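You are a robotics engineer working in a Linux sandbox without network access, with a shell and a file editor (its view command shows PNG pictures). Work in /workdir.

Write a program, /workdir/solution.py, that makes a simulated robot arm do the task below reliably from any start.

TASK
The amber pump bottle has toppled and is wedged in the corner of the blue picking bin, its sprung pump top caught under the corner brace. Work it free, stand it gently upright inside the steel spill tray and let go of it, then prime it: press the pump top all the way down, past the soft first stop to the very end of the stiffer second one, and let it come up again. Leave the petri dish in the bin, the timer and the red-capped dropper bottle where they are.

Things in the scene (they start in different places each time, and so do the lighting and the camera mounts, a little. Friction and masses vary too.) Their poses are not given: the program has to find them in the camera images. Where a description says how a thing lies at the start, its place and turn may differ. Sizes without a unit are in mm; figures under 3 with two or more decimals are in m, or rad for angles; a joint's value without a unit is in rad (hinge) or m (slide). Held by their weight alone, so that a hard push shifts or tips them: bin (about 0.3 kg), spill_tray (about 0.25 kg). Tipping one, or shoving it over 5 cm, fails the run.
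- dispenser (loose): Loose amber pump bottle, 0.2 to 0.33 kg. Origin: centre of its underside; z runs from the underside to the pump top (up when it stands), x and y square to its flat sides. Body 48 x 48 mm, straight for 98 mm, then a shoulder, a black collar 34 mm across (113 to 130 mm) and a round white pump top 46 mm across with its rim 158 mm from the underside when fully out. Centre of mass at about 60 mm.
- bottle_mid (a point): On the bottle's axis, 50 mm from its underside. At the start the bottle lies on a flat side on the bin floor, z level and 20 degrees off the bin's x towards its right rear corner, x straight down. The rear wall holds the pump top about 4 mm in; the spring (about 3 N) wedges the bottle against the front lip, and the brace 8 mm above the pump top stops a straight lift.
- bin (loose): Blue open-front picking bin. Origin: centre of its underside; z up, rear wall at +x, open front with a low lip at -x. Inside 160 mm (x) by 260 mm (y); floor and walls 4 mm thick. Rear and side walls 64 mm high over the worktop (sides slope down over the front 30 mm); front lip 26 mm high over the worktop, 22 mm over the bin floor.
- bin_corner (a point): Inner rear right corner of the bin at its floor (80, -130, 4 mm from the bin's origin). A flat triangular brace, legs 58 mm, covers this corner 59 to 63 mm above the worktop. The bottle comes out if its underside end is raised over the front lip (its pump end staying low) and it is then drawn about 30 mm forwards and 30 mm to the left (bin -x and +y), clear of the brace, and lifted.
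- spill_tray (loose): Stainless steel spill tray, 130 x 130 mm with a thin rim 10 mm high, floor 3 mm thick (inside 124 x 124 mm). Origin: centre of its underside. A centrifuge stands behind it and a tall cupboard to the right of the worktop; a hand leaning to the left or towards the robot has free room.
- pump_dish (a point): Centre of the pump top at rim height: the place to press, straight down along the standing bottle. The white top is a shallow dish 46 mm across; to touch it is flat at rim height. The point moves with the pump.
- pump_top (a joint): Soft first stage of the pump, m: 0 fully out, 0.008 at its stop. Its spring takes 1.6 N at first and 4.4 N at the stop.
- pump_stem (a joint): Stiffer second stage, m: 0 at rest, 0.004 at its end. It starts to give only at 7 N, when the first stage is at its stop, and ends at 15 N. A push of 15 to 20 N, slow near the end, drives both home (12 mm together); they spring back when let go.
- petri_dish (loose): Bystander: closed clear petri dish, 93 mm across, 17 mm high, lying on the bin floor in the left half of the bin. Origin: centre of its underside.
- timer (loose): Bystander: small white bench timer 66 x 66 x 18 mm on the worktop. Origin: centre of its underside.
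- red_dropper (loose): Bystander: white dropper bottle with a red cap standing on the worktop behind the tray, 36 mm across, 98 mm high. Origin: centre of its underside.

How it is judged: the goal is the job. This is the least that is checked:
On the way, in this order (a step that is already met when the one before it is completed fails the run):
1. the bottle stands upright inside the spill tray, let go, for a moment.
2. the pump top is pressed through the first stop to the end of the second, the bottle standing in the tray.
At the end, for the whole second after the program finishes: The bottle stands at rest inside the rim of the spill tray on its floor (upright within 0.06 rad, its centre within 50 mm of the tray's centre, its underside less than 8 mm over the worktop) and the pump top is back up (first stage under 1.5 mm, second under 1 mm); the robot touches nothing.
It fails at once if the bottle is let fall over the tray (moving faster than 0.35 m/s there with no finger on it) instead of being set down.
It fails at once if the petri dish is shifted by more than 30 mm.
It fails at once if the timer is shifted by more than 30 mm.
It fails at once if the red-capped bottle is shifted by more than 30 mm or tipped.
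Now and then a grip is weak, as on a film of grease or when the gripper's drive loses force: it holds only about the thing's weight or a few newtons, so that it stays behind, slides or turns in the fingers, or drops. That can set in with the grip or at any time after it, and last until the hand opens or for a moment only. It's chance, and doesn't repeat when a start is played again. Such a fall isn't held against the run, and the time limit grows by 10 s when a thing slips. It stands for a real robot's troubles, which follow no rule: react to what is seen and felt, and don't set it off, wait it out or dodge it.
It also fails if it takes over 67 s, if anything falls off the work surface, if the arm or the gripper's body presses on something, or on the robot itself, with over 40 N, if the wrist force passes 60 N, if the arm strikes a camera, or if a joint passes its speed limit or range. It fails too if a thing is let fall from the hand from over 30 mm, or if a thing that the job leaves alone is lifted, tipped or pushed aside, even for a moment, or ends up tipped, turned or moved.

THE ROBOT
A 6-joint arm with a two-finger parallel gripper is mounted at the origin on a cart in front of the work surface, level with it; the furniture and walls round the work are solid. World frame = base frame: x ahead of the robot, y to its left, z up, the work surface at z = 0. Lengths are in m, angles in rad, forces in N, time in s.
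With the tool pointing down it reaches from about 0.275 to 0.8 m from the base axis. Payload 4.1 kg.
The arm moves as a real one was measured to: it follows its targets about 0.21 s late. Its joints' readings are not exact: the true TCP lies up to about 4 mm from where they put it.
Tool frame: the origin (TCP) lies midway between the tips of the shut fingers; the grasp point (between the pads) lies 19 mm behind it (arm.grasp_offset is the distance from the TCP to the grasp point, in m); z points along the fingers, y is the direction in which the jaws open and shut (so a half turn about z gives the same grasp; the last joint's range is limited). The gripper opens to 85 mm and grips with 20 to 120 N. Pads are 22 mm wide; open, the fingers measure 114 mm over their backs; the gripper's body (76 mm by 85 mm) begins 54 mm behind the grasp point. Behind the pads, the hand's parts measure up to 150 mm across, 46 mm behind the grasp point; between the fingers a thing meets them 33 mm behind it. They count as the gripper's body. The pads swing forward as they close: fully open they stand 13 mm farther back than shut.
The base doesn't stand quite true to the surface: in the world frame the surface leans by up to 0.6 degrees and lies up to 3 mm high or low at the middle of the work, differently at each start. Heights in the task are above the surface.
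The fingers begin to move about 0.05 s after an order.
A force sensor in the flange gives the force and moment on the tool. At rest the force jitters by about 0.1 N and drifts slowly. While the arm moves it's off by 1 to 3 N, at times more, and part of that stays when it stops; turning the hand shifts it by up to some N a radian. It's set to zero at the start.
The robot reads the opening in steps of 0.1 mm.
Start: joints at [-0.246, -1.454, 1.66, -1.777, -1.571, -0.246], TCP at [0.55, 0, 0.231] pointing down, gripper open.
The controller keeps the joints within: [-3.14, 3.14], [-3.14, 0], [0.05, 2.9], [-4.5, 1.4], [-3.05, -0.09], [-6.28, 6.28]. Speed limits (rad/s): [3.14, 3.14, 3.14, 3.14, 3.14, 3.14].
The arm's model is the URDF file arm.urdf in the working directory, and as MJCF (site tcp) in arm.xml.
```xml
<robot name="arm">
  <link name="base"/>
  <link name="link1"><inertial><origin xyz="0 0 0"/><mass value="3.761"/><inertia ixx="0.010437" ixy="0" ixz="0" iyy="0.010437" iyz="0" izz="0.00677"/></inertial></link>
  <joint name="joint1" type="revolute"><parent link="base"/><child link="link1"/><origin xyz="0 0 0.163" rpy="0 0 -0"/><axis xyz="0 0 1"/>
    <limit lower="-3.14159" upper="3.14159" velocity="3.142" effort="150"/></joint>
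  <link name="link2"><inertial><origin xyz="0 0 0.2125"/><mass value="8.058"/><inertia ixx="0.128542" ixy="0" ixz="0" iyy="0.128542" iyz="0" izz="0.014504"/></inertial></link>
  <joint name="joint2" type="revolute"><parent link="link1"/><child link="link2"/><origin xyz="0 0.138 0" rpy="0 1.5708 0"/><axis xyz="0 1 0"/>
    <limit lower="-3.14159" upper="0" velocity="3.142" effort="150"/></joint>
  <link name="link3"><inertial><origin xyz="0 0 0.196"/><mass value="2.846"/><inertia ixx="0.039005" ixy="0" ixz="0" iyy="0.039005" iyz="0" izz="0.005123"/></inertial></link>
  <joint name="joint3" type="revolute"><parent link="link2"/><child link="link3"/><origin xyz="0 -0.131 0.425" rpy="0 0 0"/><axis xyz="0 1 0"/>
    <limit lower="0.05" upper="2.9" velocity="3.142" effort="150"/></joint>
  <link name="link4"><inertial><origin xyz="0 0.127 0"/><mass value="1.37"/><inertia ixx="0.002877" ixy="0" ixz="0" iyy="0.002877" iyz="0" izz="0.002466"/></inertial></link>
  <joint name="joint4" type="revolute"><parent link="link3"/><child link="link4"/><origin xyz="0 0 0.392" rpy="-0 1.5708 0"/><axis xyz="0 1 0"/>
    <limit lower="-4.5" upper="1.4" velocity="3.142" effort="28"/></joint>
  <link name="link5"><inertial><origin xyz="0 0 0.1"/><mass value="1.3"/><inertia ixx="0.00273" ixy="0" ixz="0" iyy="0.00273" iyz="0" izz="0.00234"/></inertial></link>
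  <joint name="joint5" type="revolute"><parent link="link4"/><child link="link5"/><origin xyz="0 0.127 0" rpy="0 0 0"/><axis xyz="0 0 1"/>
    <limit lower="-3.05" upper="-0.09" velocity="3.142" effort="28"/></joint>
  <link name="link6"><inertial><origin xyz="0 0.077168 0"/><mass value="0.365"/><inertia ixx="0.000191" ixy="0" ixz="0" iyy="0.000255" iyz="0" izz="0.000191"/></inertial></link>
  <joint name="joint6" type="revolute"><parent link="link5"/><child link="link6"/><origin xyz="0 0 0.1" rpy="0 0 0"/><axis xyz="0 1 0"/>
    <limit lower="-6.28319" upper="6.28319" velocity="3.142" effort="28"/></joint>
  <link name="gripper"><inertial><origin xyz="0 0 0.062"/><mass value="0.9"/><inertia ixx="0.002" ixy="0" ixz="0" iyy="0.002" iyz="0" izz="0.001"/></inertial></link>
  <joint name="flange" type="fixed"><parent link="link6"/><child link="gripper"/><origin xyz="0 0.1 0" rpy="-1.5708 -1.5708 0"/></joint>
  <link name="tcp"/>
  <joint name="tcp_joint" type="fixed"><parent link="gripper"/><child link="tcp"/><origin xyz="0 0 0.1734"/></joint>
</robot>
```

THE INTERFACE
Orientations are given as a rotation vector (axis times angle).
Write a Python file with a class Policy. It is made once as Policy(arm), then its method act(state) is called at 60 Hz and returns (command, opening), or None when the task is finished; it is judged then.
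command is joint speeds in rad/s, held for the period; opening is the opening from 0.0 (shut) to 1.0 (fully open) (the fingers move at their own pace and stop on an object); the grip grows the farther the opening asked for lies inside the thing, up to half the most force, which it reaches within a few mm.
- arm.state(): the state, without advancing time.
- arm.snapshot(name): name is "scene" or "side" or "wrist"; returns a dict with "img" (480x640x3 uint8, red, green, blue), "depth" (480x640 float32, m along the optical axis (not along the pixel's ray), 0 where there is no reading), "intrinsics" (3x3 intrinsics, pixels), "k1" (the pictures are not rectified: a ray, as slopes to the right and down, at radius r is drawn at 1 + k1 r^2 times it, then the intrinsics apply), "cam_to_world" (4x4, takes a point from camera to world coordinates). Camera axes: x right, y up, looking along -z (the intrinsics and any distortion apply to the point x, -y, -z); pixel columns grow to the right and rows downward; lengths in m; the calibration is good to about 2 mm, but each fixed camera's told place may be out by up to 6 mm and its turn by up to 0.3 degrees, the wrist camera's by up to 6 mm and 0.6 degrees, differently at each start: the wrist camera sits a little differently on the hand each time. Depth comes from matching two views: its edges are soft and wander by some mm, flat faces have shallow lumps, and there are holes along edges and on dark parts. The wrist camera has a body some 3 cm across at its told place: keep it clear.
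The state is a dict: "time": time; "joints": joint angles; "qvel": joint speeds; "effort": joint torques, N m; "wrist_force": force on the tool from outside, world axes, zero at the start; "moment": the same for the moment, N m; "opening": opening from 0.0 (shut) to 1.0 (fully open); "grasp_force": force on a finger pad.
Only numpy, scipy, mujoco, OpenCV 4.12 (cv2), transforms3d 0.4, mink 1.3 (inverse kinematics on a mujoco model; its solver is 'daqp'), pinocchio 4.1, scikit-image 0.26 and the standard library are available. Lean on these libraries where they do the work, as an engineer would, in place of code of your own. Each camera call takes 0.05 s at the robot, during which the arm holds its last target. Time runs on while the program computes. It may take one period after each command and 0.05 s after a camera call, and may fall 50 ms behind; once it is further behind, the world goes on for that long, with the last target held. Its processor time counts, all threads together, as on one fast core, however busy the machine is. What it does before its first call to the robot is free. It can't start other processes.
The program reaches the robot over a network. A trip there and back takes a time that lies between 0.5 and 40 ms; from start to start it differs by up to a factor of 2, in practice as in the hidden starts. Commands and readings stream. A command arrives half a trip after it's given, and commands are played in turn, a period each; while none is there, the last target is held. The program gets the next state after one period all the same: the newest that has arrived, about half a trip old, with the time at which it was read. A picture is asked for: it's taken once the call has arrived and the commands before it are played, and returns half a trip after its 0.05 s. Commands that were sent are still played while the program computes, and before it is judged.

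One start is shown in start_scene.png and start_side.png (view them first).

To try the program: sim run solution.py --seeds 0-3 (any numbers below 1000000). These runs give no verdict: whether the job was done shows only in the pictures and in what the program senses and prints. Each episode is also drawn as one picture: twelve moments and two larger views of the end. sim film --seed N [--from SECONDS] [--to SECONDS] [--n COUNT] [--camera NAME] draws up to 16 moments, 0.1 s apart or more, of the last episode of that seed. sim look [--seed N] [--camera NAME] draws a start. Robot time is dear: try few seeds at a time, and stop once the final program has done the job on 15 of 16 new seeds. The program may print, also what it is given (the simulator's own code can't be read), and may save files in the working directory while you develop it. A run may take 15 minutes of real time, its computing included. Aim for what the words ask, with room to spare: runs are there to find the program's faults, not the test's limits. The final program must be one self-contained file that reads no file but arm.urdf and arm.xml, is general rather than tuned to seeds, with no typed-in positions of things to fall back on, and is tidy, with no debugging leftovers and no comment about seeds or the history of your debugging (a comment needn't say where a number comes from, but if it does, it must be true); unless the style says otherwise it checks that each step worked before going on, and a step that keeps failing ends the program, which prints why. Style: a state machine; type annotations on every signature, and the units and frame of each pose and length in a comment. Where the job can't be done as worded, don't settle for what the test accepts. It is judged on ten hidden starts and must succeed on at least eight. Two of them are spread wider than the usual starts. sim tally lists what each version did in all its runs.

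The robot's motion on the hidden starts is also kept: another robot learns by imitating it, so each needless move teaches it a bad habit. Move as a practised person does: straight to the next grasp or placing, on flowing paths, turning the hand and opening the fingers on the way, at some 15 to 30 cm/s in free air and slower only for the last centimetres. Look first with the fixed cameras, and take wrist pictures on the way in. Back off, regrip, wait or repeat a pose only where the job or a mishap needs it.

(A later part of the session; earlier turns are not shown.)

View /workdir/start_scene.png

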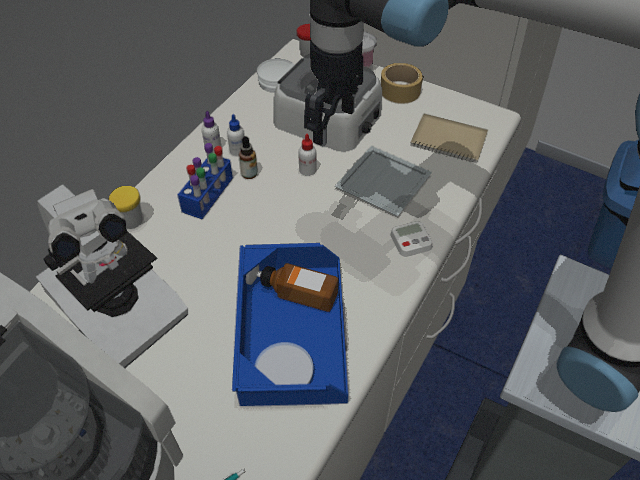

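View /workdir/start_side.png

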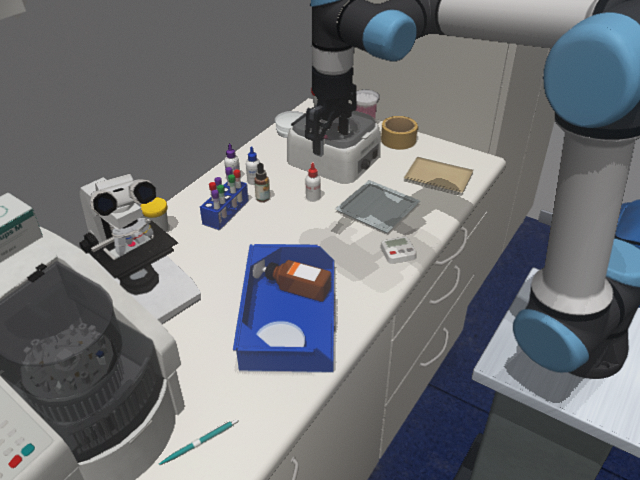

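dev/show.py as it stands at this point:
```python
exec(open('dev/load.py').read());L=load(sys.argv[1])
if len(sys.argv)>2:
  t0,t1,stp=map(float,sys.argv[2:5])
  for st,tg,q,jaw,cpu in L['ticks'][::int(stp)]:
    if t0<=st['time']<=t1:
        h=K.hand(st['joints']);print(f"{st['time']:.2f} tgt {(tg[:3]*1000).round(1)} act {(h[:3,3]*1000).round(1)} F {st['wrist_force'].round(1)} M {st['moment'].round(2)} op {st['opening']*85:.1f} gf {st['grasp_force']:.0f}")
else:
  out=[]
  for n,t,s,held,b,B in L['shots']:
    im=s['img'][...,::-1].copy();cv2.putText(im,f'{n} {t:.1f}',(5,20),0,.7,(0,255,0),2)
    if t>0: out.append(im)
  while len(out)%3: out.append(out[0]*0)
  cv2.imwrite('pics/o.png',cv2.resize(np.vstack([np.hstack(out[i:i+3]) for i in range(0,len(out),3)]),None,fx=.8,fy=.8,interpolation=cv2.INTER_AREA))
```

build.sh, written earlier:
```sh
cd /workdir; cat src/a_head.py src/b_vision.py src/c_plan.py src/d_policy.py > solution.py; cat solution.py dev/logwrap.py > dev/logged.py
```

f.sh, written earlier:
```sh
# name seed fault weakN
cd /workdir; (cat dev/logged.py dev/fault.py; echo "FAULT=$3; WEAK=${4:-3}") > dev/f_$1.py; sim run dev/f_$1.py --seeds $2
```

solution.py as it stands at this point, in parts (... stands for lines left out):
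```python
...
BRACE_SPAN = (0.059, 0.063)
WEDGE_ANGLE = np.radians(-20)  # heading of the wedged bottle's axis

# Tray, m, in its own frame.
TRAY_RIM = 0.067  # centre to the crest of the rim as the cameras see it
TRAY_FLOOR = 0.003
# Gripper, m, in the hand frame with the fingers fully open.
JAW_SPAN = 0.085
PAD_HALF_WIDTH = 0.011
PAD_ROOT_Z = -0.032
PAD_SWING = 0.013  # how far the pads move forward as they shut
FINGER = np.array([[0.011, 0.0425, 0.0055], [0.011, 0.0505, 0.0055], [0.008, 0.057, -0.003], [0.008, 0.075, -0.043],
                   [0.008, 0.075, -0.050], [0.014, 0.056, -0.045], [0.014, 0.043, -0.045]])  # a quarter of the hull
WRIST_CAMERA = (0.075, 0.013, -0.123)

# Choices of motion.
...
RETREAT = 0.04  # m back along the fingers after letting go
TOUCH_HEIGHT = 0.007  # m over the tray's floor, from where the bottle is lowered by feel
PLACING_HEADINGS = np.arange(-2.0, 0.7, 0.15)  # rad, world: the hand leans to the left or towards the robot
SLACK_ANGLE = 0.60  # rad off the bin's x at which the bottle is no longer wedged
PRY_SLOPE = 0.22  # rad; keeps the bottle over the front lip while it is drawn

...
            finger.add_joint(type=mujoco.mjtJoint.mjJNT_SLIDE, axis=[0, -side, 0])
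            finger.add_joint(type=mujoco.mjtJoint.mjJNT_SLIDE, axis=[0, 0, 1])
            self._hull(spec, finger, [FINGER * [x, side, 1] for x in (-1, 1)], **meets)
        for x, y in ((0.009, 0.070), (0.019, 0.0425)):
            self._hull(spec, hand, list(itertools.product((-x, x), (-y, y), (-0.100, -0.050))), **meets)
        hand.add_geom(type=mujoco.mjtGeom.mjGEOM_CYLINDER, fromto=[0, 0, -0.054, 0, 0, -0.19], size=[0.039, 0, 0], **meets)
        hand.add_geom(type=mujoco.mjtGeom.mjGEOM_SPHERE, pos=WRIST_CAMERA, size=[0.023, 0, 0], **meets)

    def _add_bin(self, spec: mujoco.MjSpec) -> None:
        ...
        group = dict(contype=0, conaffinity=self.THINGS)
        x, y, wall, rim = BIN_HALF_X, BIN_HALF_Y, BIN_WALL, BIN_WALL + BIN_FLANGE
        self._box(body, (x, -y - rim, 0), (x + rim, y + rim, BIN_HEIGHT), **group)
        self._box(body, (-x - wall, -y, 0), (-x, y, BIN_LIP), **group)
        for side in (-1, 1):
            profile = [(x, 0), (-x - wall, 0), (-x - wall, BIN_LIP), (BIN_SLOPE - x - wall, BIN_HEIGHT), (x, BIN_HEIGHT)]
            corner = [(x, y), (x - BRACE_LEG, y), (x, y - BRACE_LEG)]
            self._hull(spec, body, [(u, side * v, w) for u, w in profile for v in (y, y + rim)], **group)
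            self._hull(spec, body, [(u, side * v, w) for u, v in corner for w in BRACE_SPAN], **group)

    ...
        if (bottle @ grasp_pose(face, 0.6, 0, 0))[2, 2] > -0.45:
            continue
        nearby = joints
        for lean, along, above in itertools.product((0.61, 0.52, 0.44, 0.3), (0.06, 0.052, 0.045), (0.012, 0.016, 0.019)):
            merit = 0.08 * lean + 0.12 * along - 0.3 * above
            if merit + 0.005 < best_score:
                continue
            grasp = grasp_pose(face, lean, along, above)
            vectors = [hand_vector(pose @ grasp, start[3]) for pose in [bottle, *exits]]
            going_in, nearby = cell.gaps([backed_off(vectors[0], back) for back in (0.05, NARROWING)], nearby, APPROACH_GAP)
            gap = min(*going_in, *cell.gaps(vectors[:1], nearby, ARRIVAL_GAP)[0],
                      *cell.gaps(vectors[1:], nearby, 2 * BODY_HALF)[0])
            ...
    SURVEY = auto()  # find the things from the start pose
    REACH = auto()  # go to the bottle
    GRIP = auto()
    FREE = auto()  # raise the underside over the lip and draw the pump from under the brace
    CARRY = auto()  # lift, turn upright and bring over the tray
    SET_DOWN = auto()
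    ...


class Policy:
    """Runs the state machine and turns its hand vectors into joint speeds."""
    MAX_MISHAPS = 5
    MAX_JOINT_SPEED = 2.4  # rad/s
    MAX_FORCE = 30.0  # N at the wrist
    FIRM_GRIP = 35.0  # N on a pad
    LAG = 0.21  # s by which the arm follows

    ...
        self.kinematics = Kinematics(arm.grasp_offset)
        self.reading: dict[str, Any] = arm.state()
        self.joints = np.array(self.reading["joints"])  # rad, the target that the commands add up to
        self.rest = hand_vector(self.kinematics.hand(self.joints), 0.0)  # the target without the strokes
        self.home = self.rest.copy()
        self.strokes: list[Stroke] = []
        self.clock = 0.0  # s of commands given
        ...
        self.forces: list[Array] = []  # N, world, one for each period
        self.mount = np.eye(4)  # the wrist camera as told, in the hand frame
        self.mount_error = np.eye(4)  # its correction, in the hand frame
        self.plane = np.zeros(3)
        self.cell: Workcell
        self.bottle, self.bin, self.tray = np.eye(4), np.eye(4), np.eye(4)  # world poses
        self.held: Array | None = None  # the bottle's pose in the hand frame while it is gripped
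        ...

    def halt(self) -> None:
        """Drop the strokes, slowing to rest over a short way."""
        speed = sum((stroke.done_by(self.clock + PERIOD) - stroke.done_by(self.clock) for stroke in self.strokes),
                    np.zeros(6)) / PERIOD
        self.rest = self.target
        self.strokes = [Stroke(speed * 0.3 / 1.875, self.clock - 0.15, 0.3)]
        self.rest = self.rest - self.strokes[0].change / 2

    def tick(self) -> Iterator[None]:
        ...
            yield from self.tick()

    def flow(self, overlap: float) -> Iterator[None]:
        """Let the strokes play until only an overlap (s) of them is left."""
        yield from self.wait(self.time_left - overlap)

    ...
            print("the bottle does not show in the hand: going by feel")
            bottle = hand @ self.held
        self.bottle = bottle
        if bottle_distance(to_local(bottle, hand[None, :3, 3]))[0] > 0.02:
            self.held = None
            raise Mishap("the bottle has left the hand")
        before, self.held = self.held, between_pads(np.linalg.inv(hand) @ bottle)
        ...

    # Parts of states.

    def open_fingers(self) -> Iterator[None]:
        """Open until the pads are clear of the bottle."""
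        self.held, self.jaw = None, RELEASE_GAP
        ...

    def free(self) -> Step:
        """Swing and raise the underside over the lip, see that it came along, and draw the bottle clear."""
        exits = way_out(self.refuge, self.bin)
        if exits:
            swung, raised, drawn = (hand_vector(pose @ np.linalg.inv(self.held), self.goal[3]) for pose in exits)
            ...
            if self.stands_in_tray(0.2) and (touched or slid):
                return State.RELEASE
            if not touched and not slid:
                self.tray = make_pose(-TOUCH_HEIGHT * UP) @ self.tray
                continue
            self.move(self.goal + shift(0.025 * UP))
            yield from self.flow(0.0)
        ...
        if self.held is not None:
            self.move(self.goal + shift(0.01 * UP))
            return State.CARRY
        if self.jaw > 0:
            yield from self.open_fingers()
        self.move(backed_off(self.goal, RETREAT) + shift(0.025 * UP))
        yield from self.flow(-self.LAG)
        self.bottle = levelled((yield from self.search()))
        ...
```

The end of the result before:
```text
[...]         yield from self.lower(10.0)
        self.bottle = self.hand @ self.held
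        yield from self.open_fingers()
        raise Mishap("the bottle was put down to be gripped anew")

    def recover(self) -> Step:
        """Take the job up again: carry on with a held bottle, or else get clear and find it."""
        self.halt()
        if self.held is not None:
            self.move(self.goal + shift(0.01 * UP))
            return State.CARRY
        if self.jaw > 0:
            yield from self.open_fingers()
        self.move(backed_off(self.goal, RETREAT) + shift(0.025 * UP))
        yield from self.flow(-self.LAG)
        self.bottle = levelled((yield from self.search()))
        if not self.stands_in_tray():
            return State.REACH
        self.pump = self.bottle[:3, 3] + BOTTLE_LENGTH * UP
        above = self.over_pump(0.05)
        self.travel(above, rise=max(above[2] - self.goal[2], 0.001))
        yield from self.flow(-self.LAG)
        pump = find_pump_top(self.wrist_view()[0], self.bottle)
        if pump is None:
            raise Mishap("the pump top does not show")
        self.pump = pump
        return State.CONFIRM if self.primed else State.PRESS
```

```bash
cd /workdir; python - <<'E'
exec(open('dev/ed.py').read())
cut(D,"    def open_fingers","    def lower",'''    def open_fingers(self, gap: float = RELEASE_GAP) -> Iterator[None]:
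        """Open to a gap (m), waiting only until the pads are clear of the bottle."""
        self.held, self.jaw = None, gap
        for _ in range(40):
            yield
            if self.opening > 2 * BODY_HALF + 0.008:
                return

''')
sub(D,"""        if self.jaw > 0:
            yield from self.open_fingers()
""","""        if self.jaw > 0:
            yield from self.open_fingers(max(self.jaw, 2 * BODY_HALF + 0.01))
""")
sub(D,"self.plane = np.zeros(3)\n        self.cell: Workcell","self.plane = np.zeros(3)  # the worktop, see fit_worktop\n        self.cell: Workcell  # built by the survey")
sub(D,"self.home = self.rest.copy()","self.home = self.rest.copy()  # hand vector of the start")
sub(D,"# the target without the strokes","# hand vector without the strokes")
sub(D,"FREE = auto()  # raise the underside","FREE = auto()  # work the underside")
sub(D,"exits = way_out(self.refuge, self.bin)","exits = way_out(hand_pose(self.goal) @ self.held, self.bin)")
sub(D,'''        speed = sum((stroke.done_by(self.clock + PERIOD) - stroke.done_by(self.clock) for stroke in self.strokes),
                    np.zeros(6)) / PERIOD
        self.rest = self.target
        self.strokes = [Stroke(speed * 0.3 / 1.875, self.clock - 0.15, 0.3)]
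        self.rest = self.rest - self.strokes[0].change / 2
''','''        speed = sum((stroke.done_by(self.clock + PERIOD) - stroke.done_by(self.clock) for stroke in self.strokes),
                    np.zeros(6)) / PERIOD
        braking = Stroke(speed * 0.3 / 1.875, self.clock - 0.15, 0.3)  # half done, so now at its peak speed
        self.rest, self.strokes = self.target - braking.change / 2, [braking]
''')
sub(D,'"""Let the strokes play until only an overlap (s) of them is left."""','"""Let the strokes play until only an overlap (s) of them is left; a negative one waits on."""')
sub(D,"""                self.tray = make_pose(-TOUCH_HEIGHT * UP) @ self.tray
""","""                self.tray = make_pose(-TOUCH_HEIGHT * UP) @ self.tray  # its floor is lower than it looked
""")
sub(D,'    """Runs the state machine and turns its hand vectors into joint speeds."""\n','    """Runs the state machine and turns its hand vectors into joint speeds.\n\n    Bare numbers are lengths in m (heights along world z), times in s and forces in N.\n    """\n')
sub(C,'''        hand.add_geom(type=mujoco.mjtGeom.mjGEOM_CYLINDER, fromto=[0, 0, -0.054, 0, 0, -0.19], size=[0.039, 0, 0], **meets)''','''        hand.add_geom(type=mujoco.mjtGeom.mjGEOM_CYLINDER, fromto=[0, 0, -0.054, 0, 0, -0.19], size=[0.039, 0, 0],
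                      **meets)''')
sub(C,"        for x, y in ((0.009, 0.070), (0.019, 0.0425)):","        for x, y in ((0.009, 0.070), (0.019, 0.0425)):  # m, hand frame: half widths of the outer and inner links")
sub(C,'''            profile = [(x, 0), (-x - wall, 0), (-x - wall, BIN_LIP), (BIN_SLOPE - x - wall, BIN_HEIGHT), (x, BIN_HEIGHT)]
            corner = [(x, y), (x - BRACE_LEG, y), (x, y - BRACE_LEG)]
''','')
sub(C,'''BIN_LIP), **group)
''','''BIN_LIP), **group)
        profile = [(x, 0), (-x - wall, 0), (-x - wall, BIN_LIP), (BIN_SLOPE - x - wall, BIN_HEIGHT), (x, BIN_HEIGHT)]
        corner = [(x, y), (x - BRACE_LEG, y), (x, y - BRACE_LEG)]
''')
sub(C,"itertools.product((0.61, 0.52, 0.44, 0.3), (0.06, 0.052, 0.045), (0.012, 0.016, 0.019)):","itertools.product(GRASP_LEANS, GRASP_ALONG, GRASP_ABOVE):")
sub(C,"            going_in, nearby = cell.gaps([backed_off(vectors[0], back) for back in (0.05, NARROWING)], nearby, APPROACH_GAP)","            approach = [backed_off(vectors[0], back) for back in (0.05, NARROWING)]\n            going_in, nearby = cell.gaps(approach, nearby, APPROACH_GAP)")
sub(A,"SLACK_ANGLE =","GRASP_LEANS = (0.61, 0.52, 0.44, 0.3)  # rad; these three are the options of grasp_pose\nGRASP_ALONG = (0.06, 0.052, 0.045)  # m, bottle frame\nGRASP_ABOVE = (0.012, 0.016, 0.019)  # m, bottle frame\nSLACK_ANGLE =")
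sub(A,"WRIST_CAMERA = (0.075, 0.013, -0.123)","WRIST_CAMERA = (0.075, 0.013, -0.123)  # centre of its body")
sub(A,"# a quarter of the hull","# half of one finger's hull")
sub(A,"PAD_ROOT_Z = -0.032","PAD_ROOT_Z = -0.032  # rear end of the pads")
sub(A,"# Tray, m, in its own frame.","# Tray, m, in its own frame (origin at the centre of the underside).")
E
sh build.sh; awk 'length>120{print FILENAME": "FNR}' solution.py; python -m pyflakes solution.py 2>&1 | head -3
(cat dev/logged.py; cat <<'E'

_ft=find_tray; _n=[0]
def find_tray(h,p):
    _n[0]+=1
    return None if _n[0]==1 else _ft(h,p)
_tb=track_bottle; _m=[0]
def track_bottle(v,g):
    if tilt_of(g)<.3 and not _m[0]:
        _m[0]=1; return None
    return _tb(v,g)
E
) > dev/f_h.py; sim run dev/f_h.py --seeds 12; sh dev/f.sh i 13 "('brief','carry',1.5,1)" 5;  sh dev/f.sh j 16 "('drop','carry',2.3,0)"
```

```text
seed 12: ran (19.77 s, 0.07 s of it while the program computed)
  peaks (forces smoothed over 0.04 s; joint_speed as a share of its limit): {'wrist_N': 18.51, 'joint_speed': 0.72}
  printed:
      hold 5.51 0.3 tilt 1.734 [-0.0708  0.405   0.0537]
      hold 6.71 0.1 tilt 1.771 [-0.0987  0.4293  0.1296]
      hold 8.59 0.3 tilt 0.02 [-0.0011  0.0043  0.0984]
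      hold 9.79 0.2 tilt 0.013 [-0.0001 -0.0008  0.0051]
    11.0 s, RELEASE: the bottle is not where it was put
    done at 18.2 s
    peak dF [('survey', 3), ('reach', 5), ('grip', 14), ('free', 17), ('carry', 4), ('set_down', 12), ('release', 8), ('recover', 4), ('press', 18), ('confirm', 20)]
    bin moved mm [ 2.9 -1.7] deg 0.7
    log 15 [('survey', 0.0), ('reach', 1.2), ('grip', 4.3), ('free', 4.5), ('carry', 5.6), ('set_down', 8.6), ('release', 9.8), ('recover', 11.0), ('press', 13.7), ('confirm', 17.1)] placing [ 0.509 -0.177  0.047 -0.5   -0.952  0.   ]
seed 12 drawn, picture: /workdir/pics/film_24_12.png
1 run
seed 13: ran (21.43 s, 0.19 s of it while the program computed)
  peaks (forces smoothed over 0.04 s; joint_speed as a share of its limit): {'wrist_N': 18.93, 'joint_speed': 0.71}
  printed:
      hold 3.77 1.3 tilt 1.742 [ 0.2278 -0.0075  0.0554]
      hold 4.97 0.3 tilt 1.766 [0.2468 0.0249 0.1112]
      FAULT on 5.38
    6.0 s, CARRY: the bottle has left the hand
      hold 11.65 3.3 tilt 1.406 [0.0907 0.0998 0.0635]
      hold 12.73 0.2 tilt 0.159 [0.0141 0.0147 0.0265]
      hold 14.01 0.4 tilt 0.019 [-0.0007 -0.0015  0.0044]
    done at 19.9 s
    peak dF [('survey', 0), ('reach', 6), ('grip', 7), ('free', 10), ('carry', 8), ('recover', 6), ('reach', 8), ('grip', 6), ('free', 0), ('carry', 16), ('set_down', 16), ('release', 12), ('press', 22), ('confirm', 19)]
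    bin moved mm [-2.4 -3.3] deg 1.0
    log 16 [('survey', 0.0), ('reach', 0.0), ('grip', 2.5), ('free', 2.8), ('carry', 3.9), ('recover', 6.0), ('reach', 7.4), ('grip', 10.7), ('free', 10.9), ('carry', 10.9), ('set_down', 12.7), ('release', 14.0), ('press', 15.2), ('confirm', 18.8)] placing [ 0.444 -0.18   0.063  0.4   -0.905 -0.   ]
seed 13 drawn, picture: /workdir/pics/film_25_13.png
1 run
seed 16: ran (16.39 s, 0.33 s of it while the program computed)
  peaks (forces smoothed over 0.04 s; joint_speed as a share of its limit): {'wrist_N': 26.41, 'joint_speed': 0.68}
  printed:
      hold 4.08 0.7 tilt 1.741 [ 0.226  -0.076   0.0528]
      hold 5.28 0.2 tilt 1.706 [ 0.2499 -0.055   0.1251]
      FAULT on 6.48
      hold 6.57 1.6 tilt 0.214 [ 0.0311 -0.0082  0.0939]
      hold 6.78 99.3 tilt 0.008 [ 0.0169  0.0063 -0.0046]
    7.4 s, SET_DOWN: the bottle slipped out of the fingers
    done at 14.8 s
    peak dF [('survey', 0), ('reach', 6), ('grip', 14), ('free', 17), ('carry', 8), ('set_down', 28), ('recover', 31), ('press', 19), ('confirm', 20)]
    WEAK 6.6 7.4 0.0
    bin moved mm [ 2.3 -1.6] deg 0.7
    log 17 [('survey', 0.0), ('reach', 0.0), ('grip', 2.8), ('free', 3.1), ('carry', 4.2), ('set_down', 6.8), ('recover', 7.4), ('press', 10.6), ('confirm', 13.7)] placing [ 0.418 -0.193  0.153 -0.95  -0.87  -0.   ]
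seed 16 drawn, picture: /workdir/pics/film_26_16.png
1 run
```

View /workdir/pics/film_25_13.png

```bash
cd /workdir; python - <<'E'
exec(open('dev/ed.py').read())
sub(D,"""        if bottle_distance(to_local(bottle, hand[None, :3, 3]))[0] > 0.02:
""","""        grasp = to_local(bottle, hand[:3, 3])  # m, bottle frame
        if np.abs(grasp[:2]).max() > BODY_HALF + 0.02 or not -0.01 < grasp[2] < BODY_LENGTH + 0.01:
""")
E
sh build.sh; python dev/show.py 16 10.6 14.2 5; python dev/show.py 16
```

View /workdir/pics/o.png

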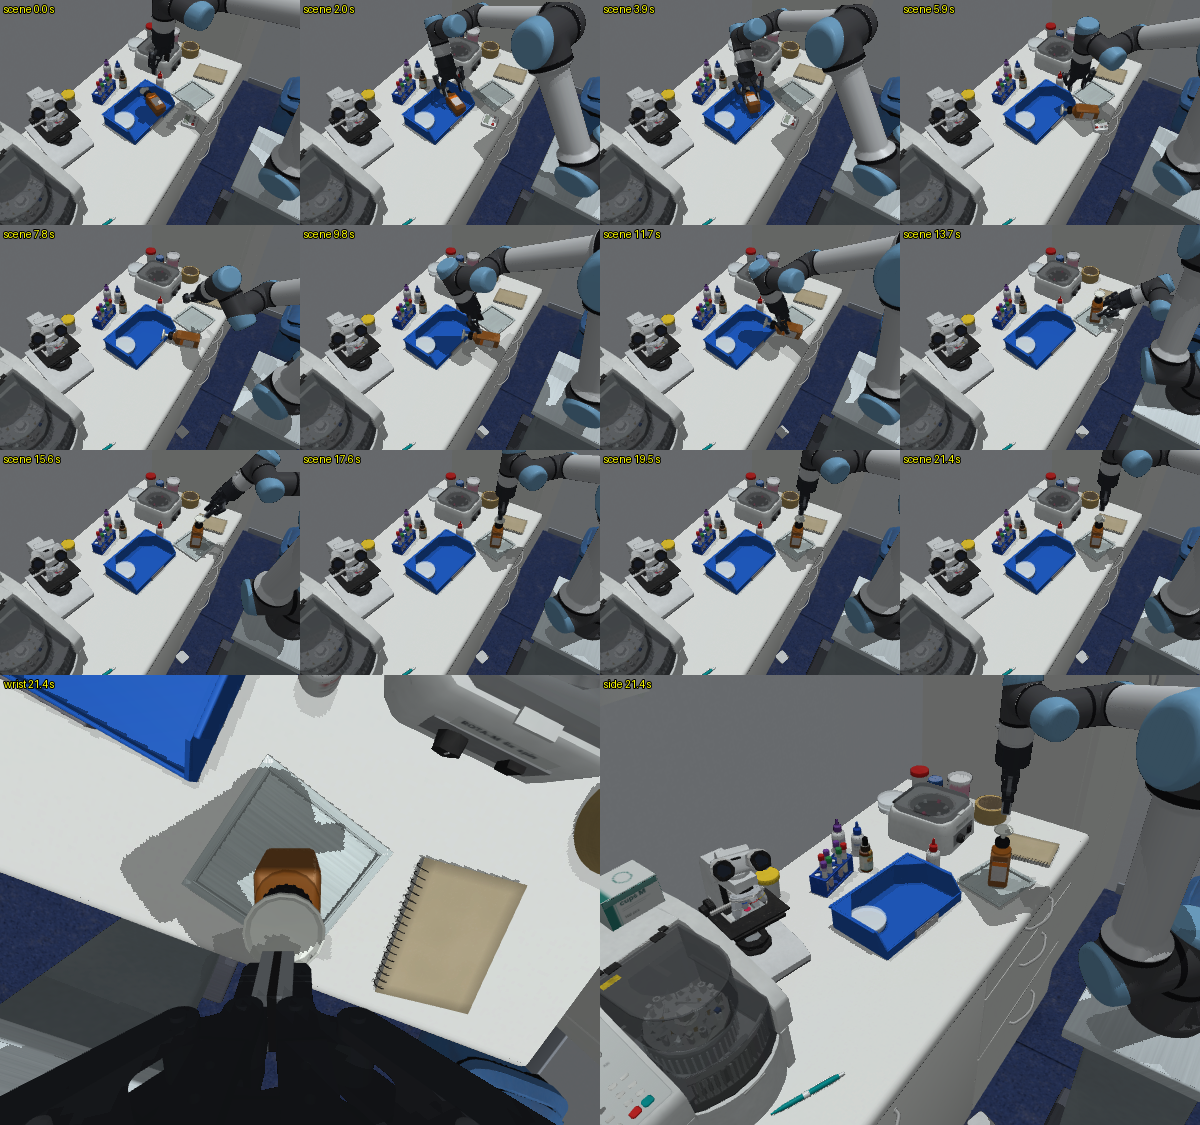

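```text
10.62 tgt [436.1 -29.2  40.9] act [437.6 -28.6  43.2] F [ 3.6 -0.3  1.1] M [ 0.32 -0.79  0.03] op 53.2 gf 0
10.70 tgt [436.1 -29.2  40.9] act [436.9 -28.9  42. ] F [4.  0.4 1.7] M [ 0.32 -0.79  0.02] op 53.0 gf 0
10.78 tgt [436.1 -29.2  40.9] act [436.5 -29.1  41.4] F [4.  0.1 0.9] M [ 0.31 -0.8   0.02] op 51.2 gf 0
10.87 tgt [436.1 -29.2  40.9] act [436.3 -29.1  41.2] F [3.4 0.7 1.8] M [ 0.42 -0.68 -0.05] op 47.9 gf 0
10.95 tgt [436.1 -29.2  41.5] act [436.3 -29.2  41.3] F [4.1 1.  7.6] M [ 0.1   0.12 -0.07] op 47.0 gf 61
11.03 tgt [436.1 -29.2  45.9] act [436.3 -29.3  41.3] F [4.2 0.7 6.8] M [ 0.14 -0.03 -0.06] op 47.0 gf 61
11.12 tgt [436.1 -29.3  55.4] act [436.1 -29.2  41.7] F [ 4.   0.3 -2.7] M [ 0.5  -1.29  0.02] op 47.0 gf 62
11.20 tgt [436.1 -30.   67.8] act [436.  -29.1  44.5] F [ 4.5  0.4 -3.4] M [ 0.5  -1.28  0.01] op 47.0 gf 62
11.28 tgt [436.2 -31.8  79.7] act [436.  -29.2  50.7] F [ 4.7  1.2 -2.4] M [ 0.51 -1.28  0.01] op 47.0 gf 62
11.37 tgt [436.4 -34.9  87.8] act [436.2 -29.8  59.9] F [ 4.6 -0.1 -2.5] M [ 0.52 -1.24  0.01] op 47.0 gf 62
11.45 tgt [436.6 -39.6  90.8] act [436.4 -31.   70.1] F [ 4.4  1.1 -1.9] M [ 0.49 -1.19 -0.  ] op 47.0 gf 62
11.53 tgt [436.9 -45.9  90.9] act [436.6 -33.3  78.8] F [ 3.6  0.8 -1.5] M [ 0.48 -1.11 -0.01] op 47.0 gf 62
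11.62 tgt [437.2 -53.8  90.9] act [436.8 -36.9  84.6] F [ 3.4  0.2 -2.4] M [ 0.46 -1.05 -0.  ] op 47.0 gf 62
11.77 tgt [437.7 -63.   90.9] act [436.9 -46.6  88.7] F [ 2.2  0.6 -1.7] M [ 0.26 -0.83  0.06] op 47.0 gf 62
11.85 tgt [438.1 -73.4  90.9] act [437.1 -51.7  89.6] F [ 3.   1.5 -2.8] M [ 0.36 -0.8  -0.  ] op 47.0 gf 62
11.93 tgt [438.6 -84.7  90.9] act [437.5 -58.1  89.7] F [ 3.7  0.4 -2.1] M [ 0.34 -0.68  0.  ] op 47.0 gf 62
12.02 tgt [439.2 -96.7  90.9] act [437.8 -66.4  89.4] F [ 0.9  0.7 -3.5] M [ 0.23 -0.49  0.01] op 47.0 gf 62
12.10 tgt [ 439.7 -108.8   90.9] act [438.2 -76.2  88.9] F [ 1.3 -0.6 -2.5] M [ 0.12 -0.27  0.02] op 47.0 gf 62
12.18 tgt [ 440.3 -120.8   90.9] act [438.7 -87.   88.3] F [ 1.9 -0.3 -1.7] M [-0.01  0.    0.03] op 47.0 gf 62
12.27 tgt [ 440.8 -132.4   90.9] act [439.3 -98.5  87.7] F [-0.7 -2.4 -3.2] M [-0.14  0.26  0.04] op 47.0 gf 62
12.35 tgt [ 441.3 -143.2   90.9] act [ 439.9 -110.    87.1] F [-1.1 -0.7 -4.5] M [-0.27  0.53  0.03] op 47.0 gf 62
12.43 tgt [ 441.7 -152.8   90.9] act [ 440.6 -121.4   86.7] F [-2.5 -0.3 -4.2] M [-0.39  0.78  0.01] op 47.0 gf 62
12.52 tgt [ 442.1 -161.2   90.9] act [ 441.2 -132.2   86.6] F [-1.3 -1.9 -4.8] M [-0.5   1.02  0.03] op 47.0 gf 62
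12.60 tgt [ 442.4 -168.    90.9] act [ 441.8 -142.3   86.8] F [-2.4 -0.9 -6.4] M [-0.6   1.23  0.02] op 47.0 gf 62
12.68 tgt [ 442.7 -173.2   90.9] act [ 442.2 -151.4   87.2] F [-2.2 -2.7 -5.9] M [-0.67  1.42  0.01] op 47.0 gf 62
12.84 tgt [ 442.9 -176.9   90.8] act [ 442.6 -165.3   88.5] F [-1.7 -1.7 -7.4] M [-0.81  1.69 -0.03] op 47.0 gf 62
12.93 tgt [ 443.1 -179.    88.5] act [ 442.6 -170.    89.2] F [-2.4 -2.2 -6.8] M [-0.78  1.73  0.01] op 47.0 gf 62
13.01 tgt [ 443.4 -179.9   83.1] act [ 442.7 -173.5   89.5] F [-2.2 -2.2 -7.1] M [-0.78  1.74  0.01] op 47.0 gf 62
13.09 tgt [ 443.8 -180.    76. ] act [ 442.9 -176.3   88.3] F [-2.1 -3.  -6.9] M [-0.79  1.77  0.01] op 47.0 gf 62
13.18 tgt [ 444.1 -179.9   70.2] act [ 443.1 -178.2   85. ] F [-2.6 -2.8 -7.4] M [-0.8   1.78  0.01] op 47.0 gf 62
13.26 tgt [ 444.2 -179.8   67.6] act [ 443.4 -179.1   80.1] F [-2.4 -2.3 -6.8] M [-0.82  1.81  0.01] op 47.0 gf 62
13.34 tgt [ 444.2 -179.8   66.7] act [ 443.7 -179.5   75. ] F [-2.5 -1.8 -7.4] M [-0.8   1.82  0.03] op 47.0 gf 62
13.43 tgt [ 444.2 -179.8   65.9] act [ 443.9 -179.6   71.2] F [-2.2 -2.5 -8.1] M [-0.8   1.82  0.02] op 47.0 gf 62
13.51 tgt [ 444.2 -179.8   65. ] act [ 444.  -179.7   68.7] F [-2.6 -2.9 -7.5] M [-0.79  1.81  0.03] op 47.0 gf 62
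13.59 tgt [ 444.2 -179.8   64.2] act [ 444.  -179.7   67.1] F [-2.8 -2.2 -7.8] M [-0.79  1.79  0.03] op 47.0 gf 62
13.68 tgt [ 444.2 -179.8   63.4] act [ 444.  -179.7   65.9] F [-2.1 -2.4 -7.5] M [-0.78  1.79  0.04] op 47.0 gf 62
13.76 tgt [ 444.2 -179.8   62.5] act [ 444.1 -179.8   64.8] F [-2.  -2.3 -7.1] M [-0.78  1.78  0.03] op 47.0 gf 62
13.84 tgt [ 444.2 -179.8   61.7] act [ 444.1 -179.8   64. ] F [-2.7 -2.3 -1.6] M [-0.16  0.79  0.11] op 47.0 gf 62
13.93 tgt [ 444.2 -179.8   63.7] act [ 444.5 -179.9   63.8] F [-4.5 -1.7  8.7] M [ 1.02 -0.93  0.31] op 47.0 gf 63
14.01 tgt [ 444.2 -179.8   63.7] act [ 444.6 -180.    63.8] F [-3.2 -1.5  6. ] M [ 0.75 -0.68  0.18] op 47.0 gf 63
14.16 tgt [ 444.2 -179.8   63.7] act [ 444.4 -179.9   63.9] F [-2.6 -2.2 -5.1] M [-0.57  1.26  0.02] op 48.3 gf 0
```

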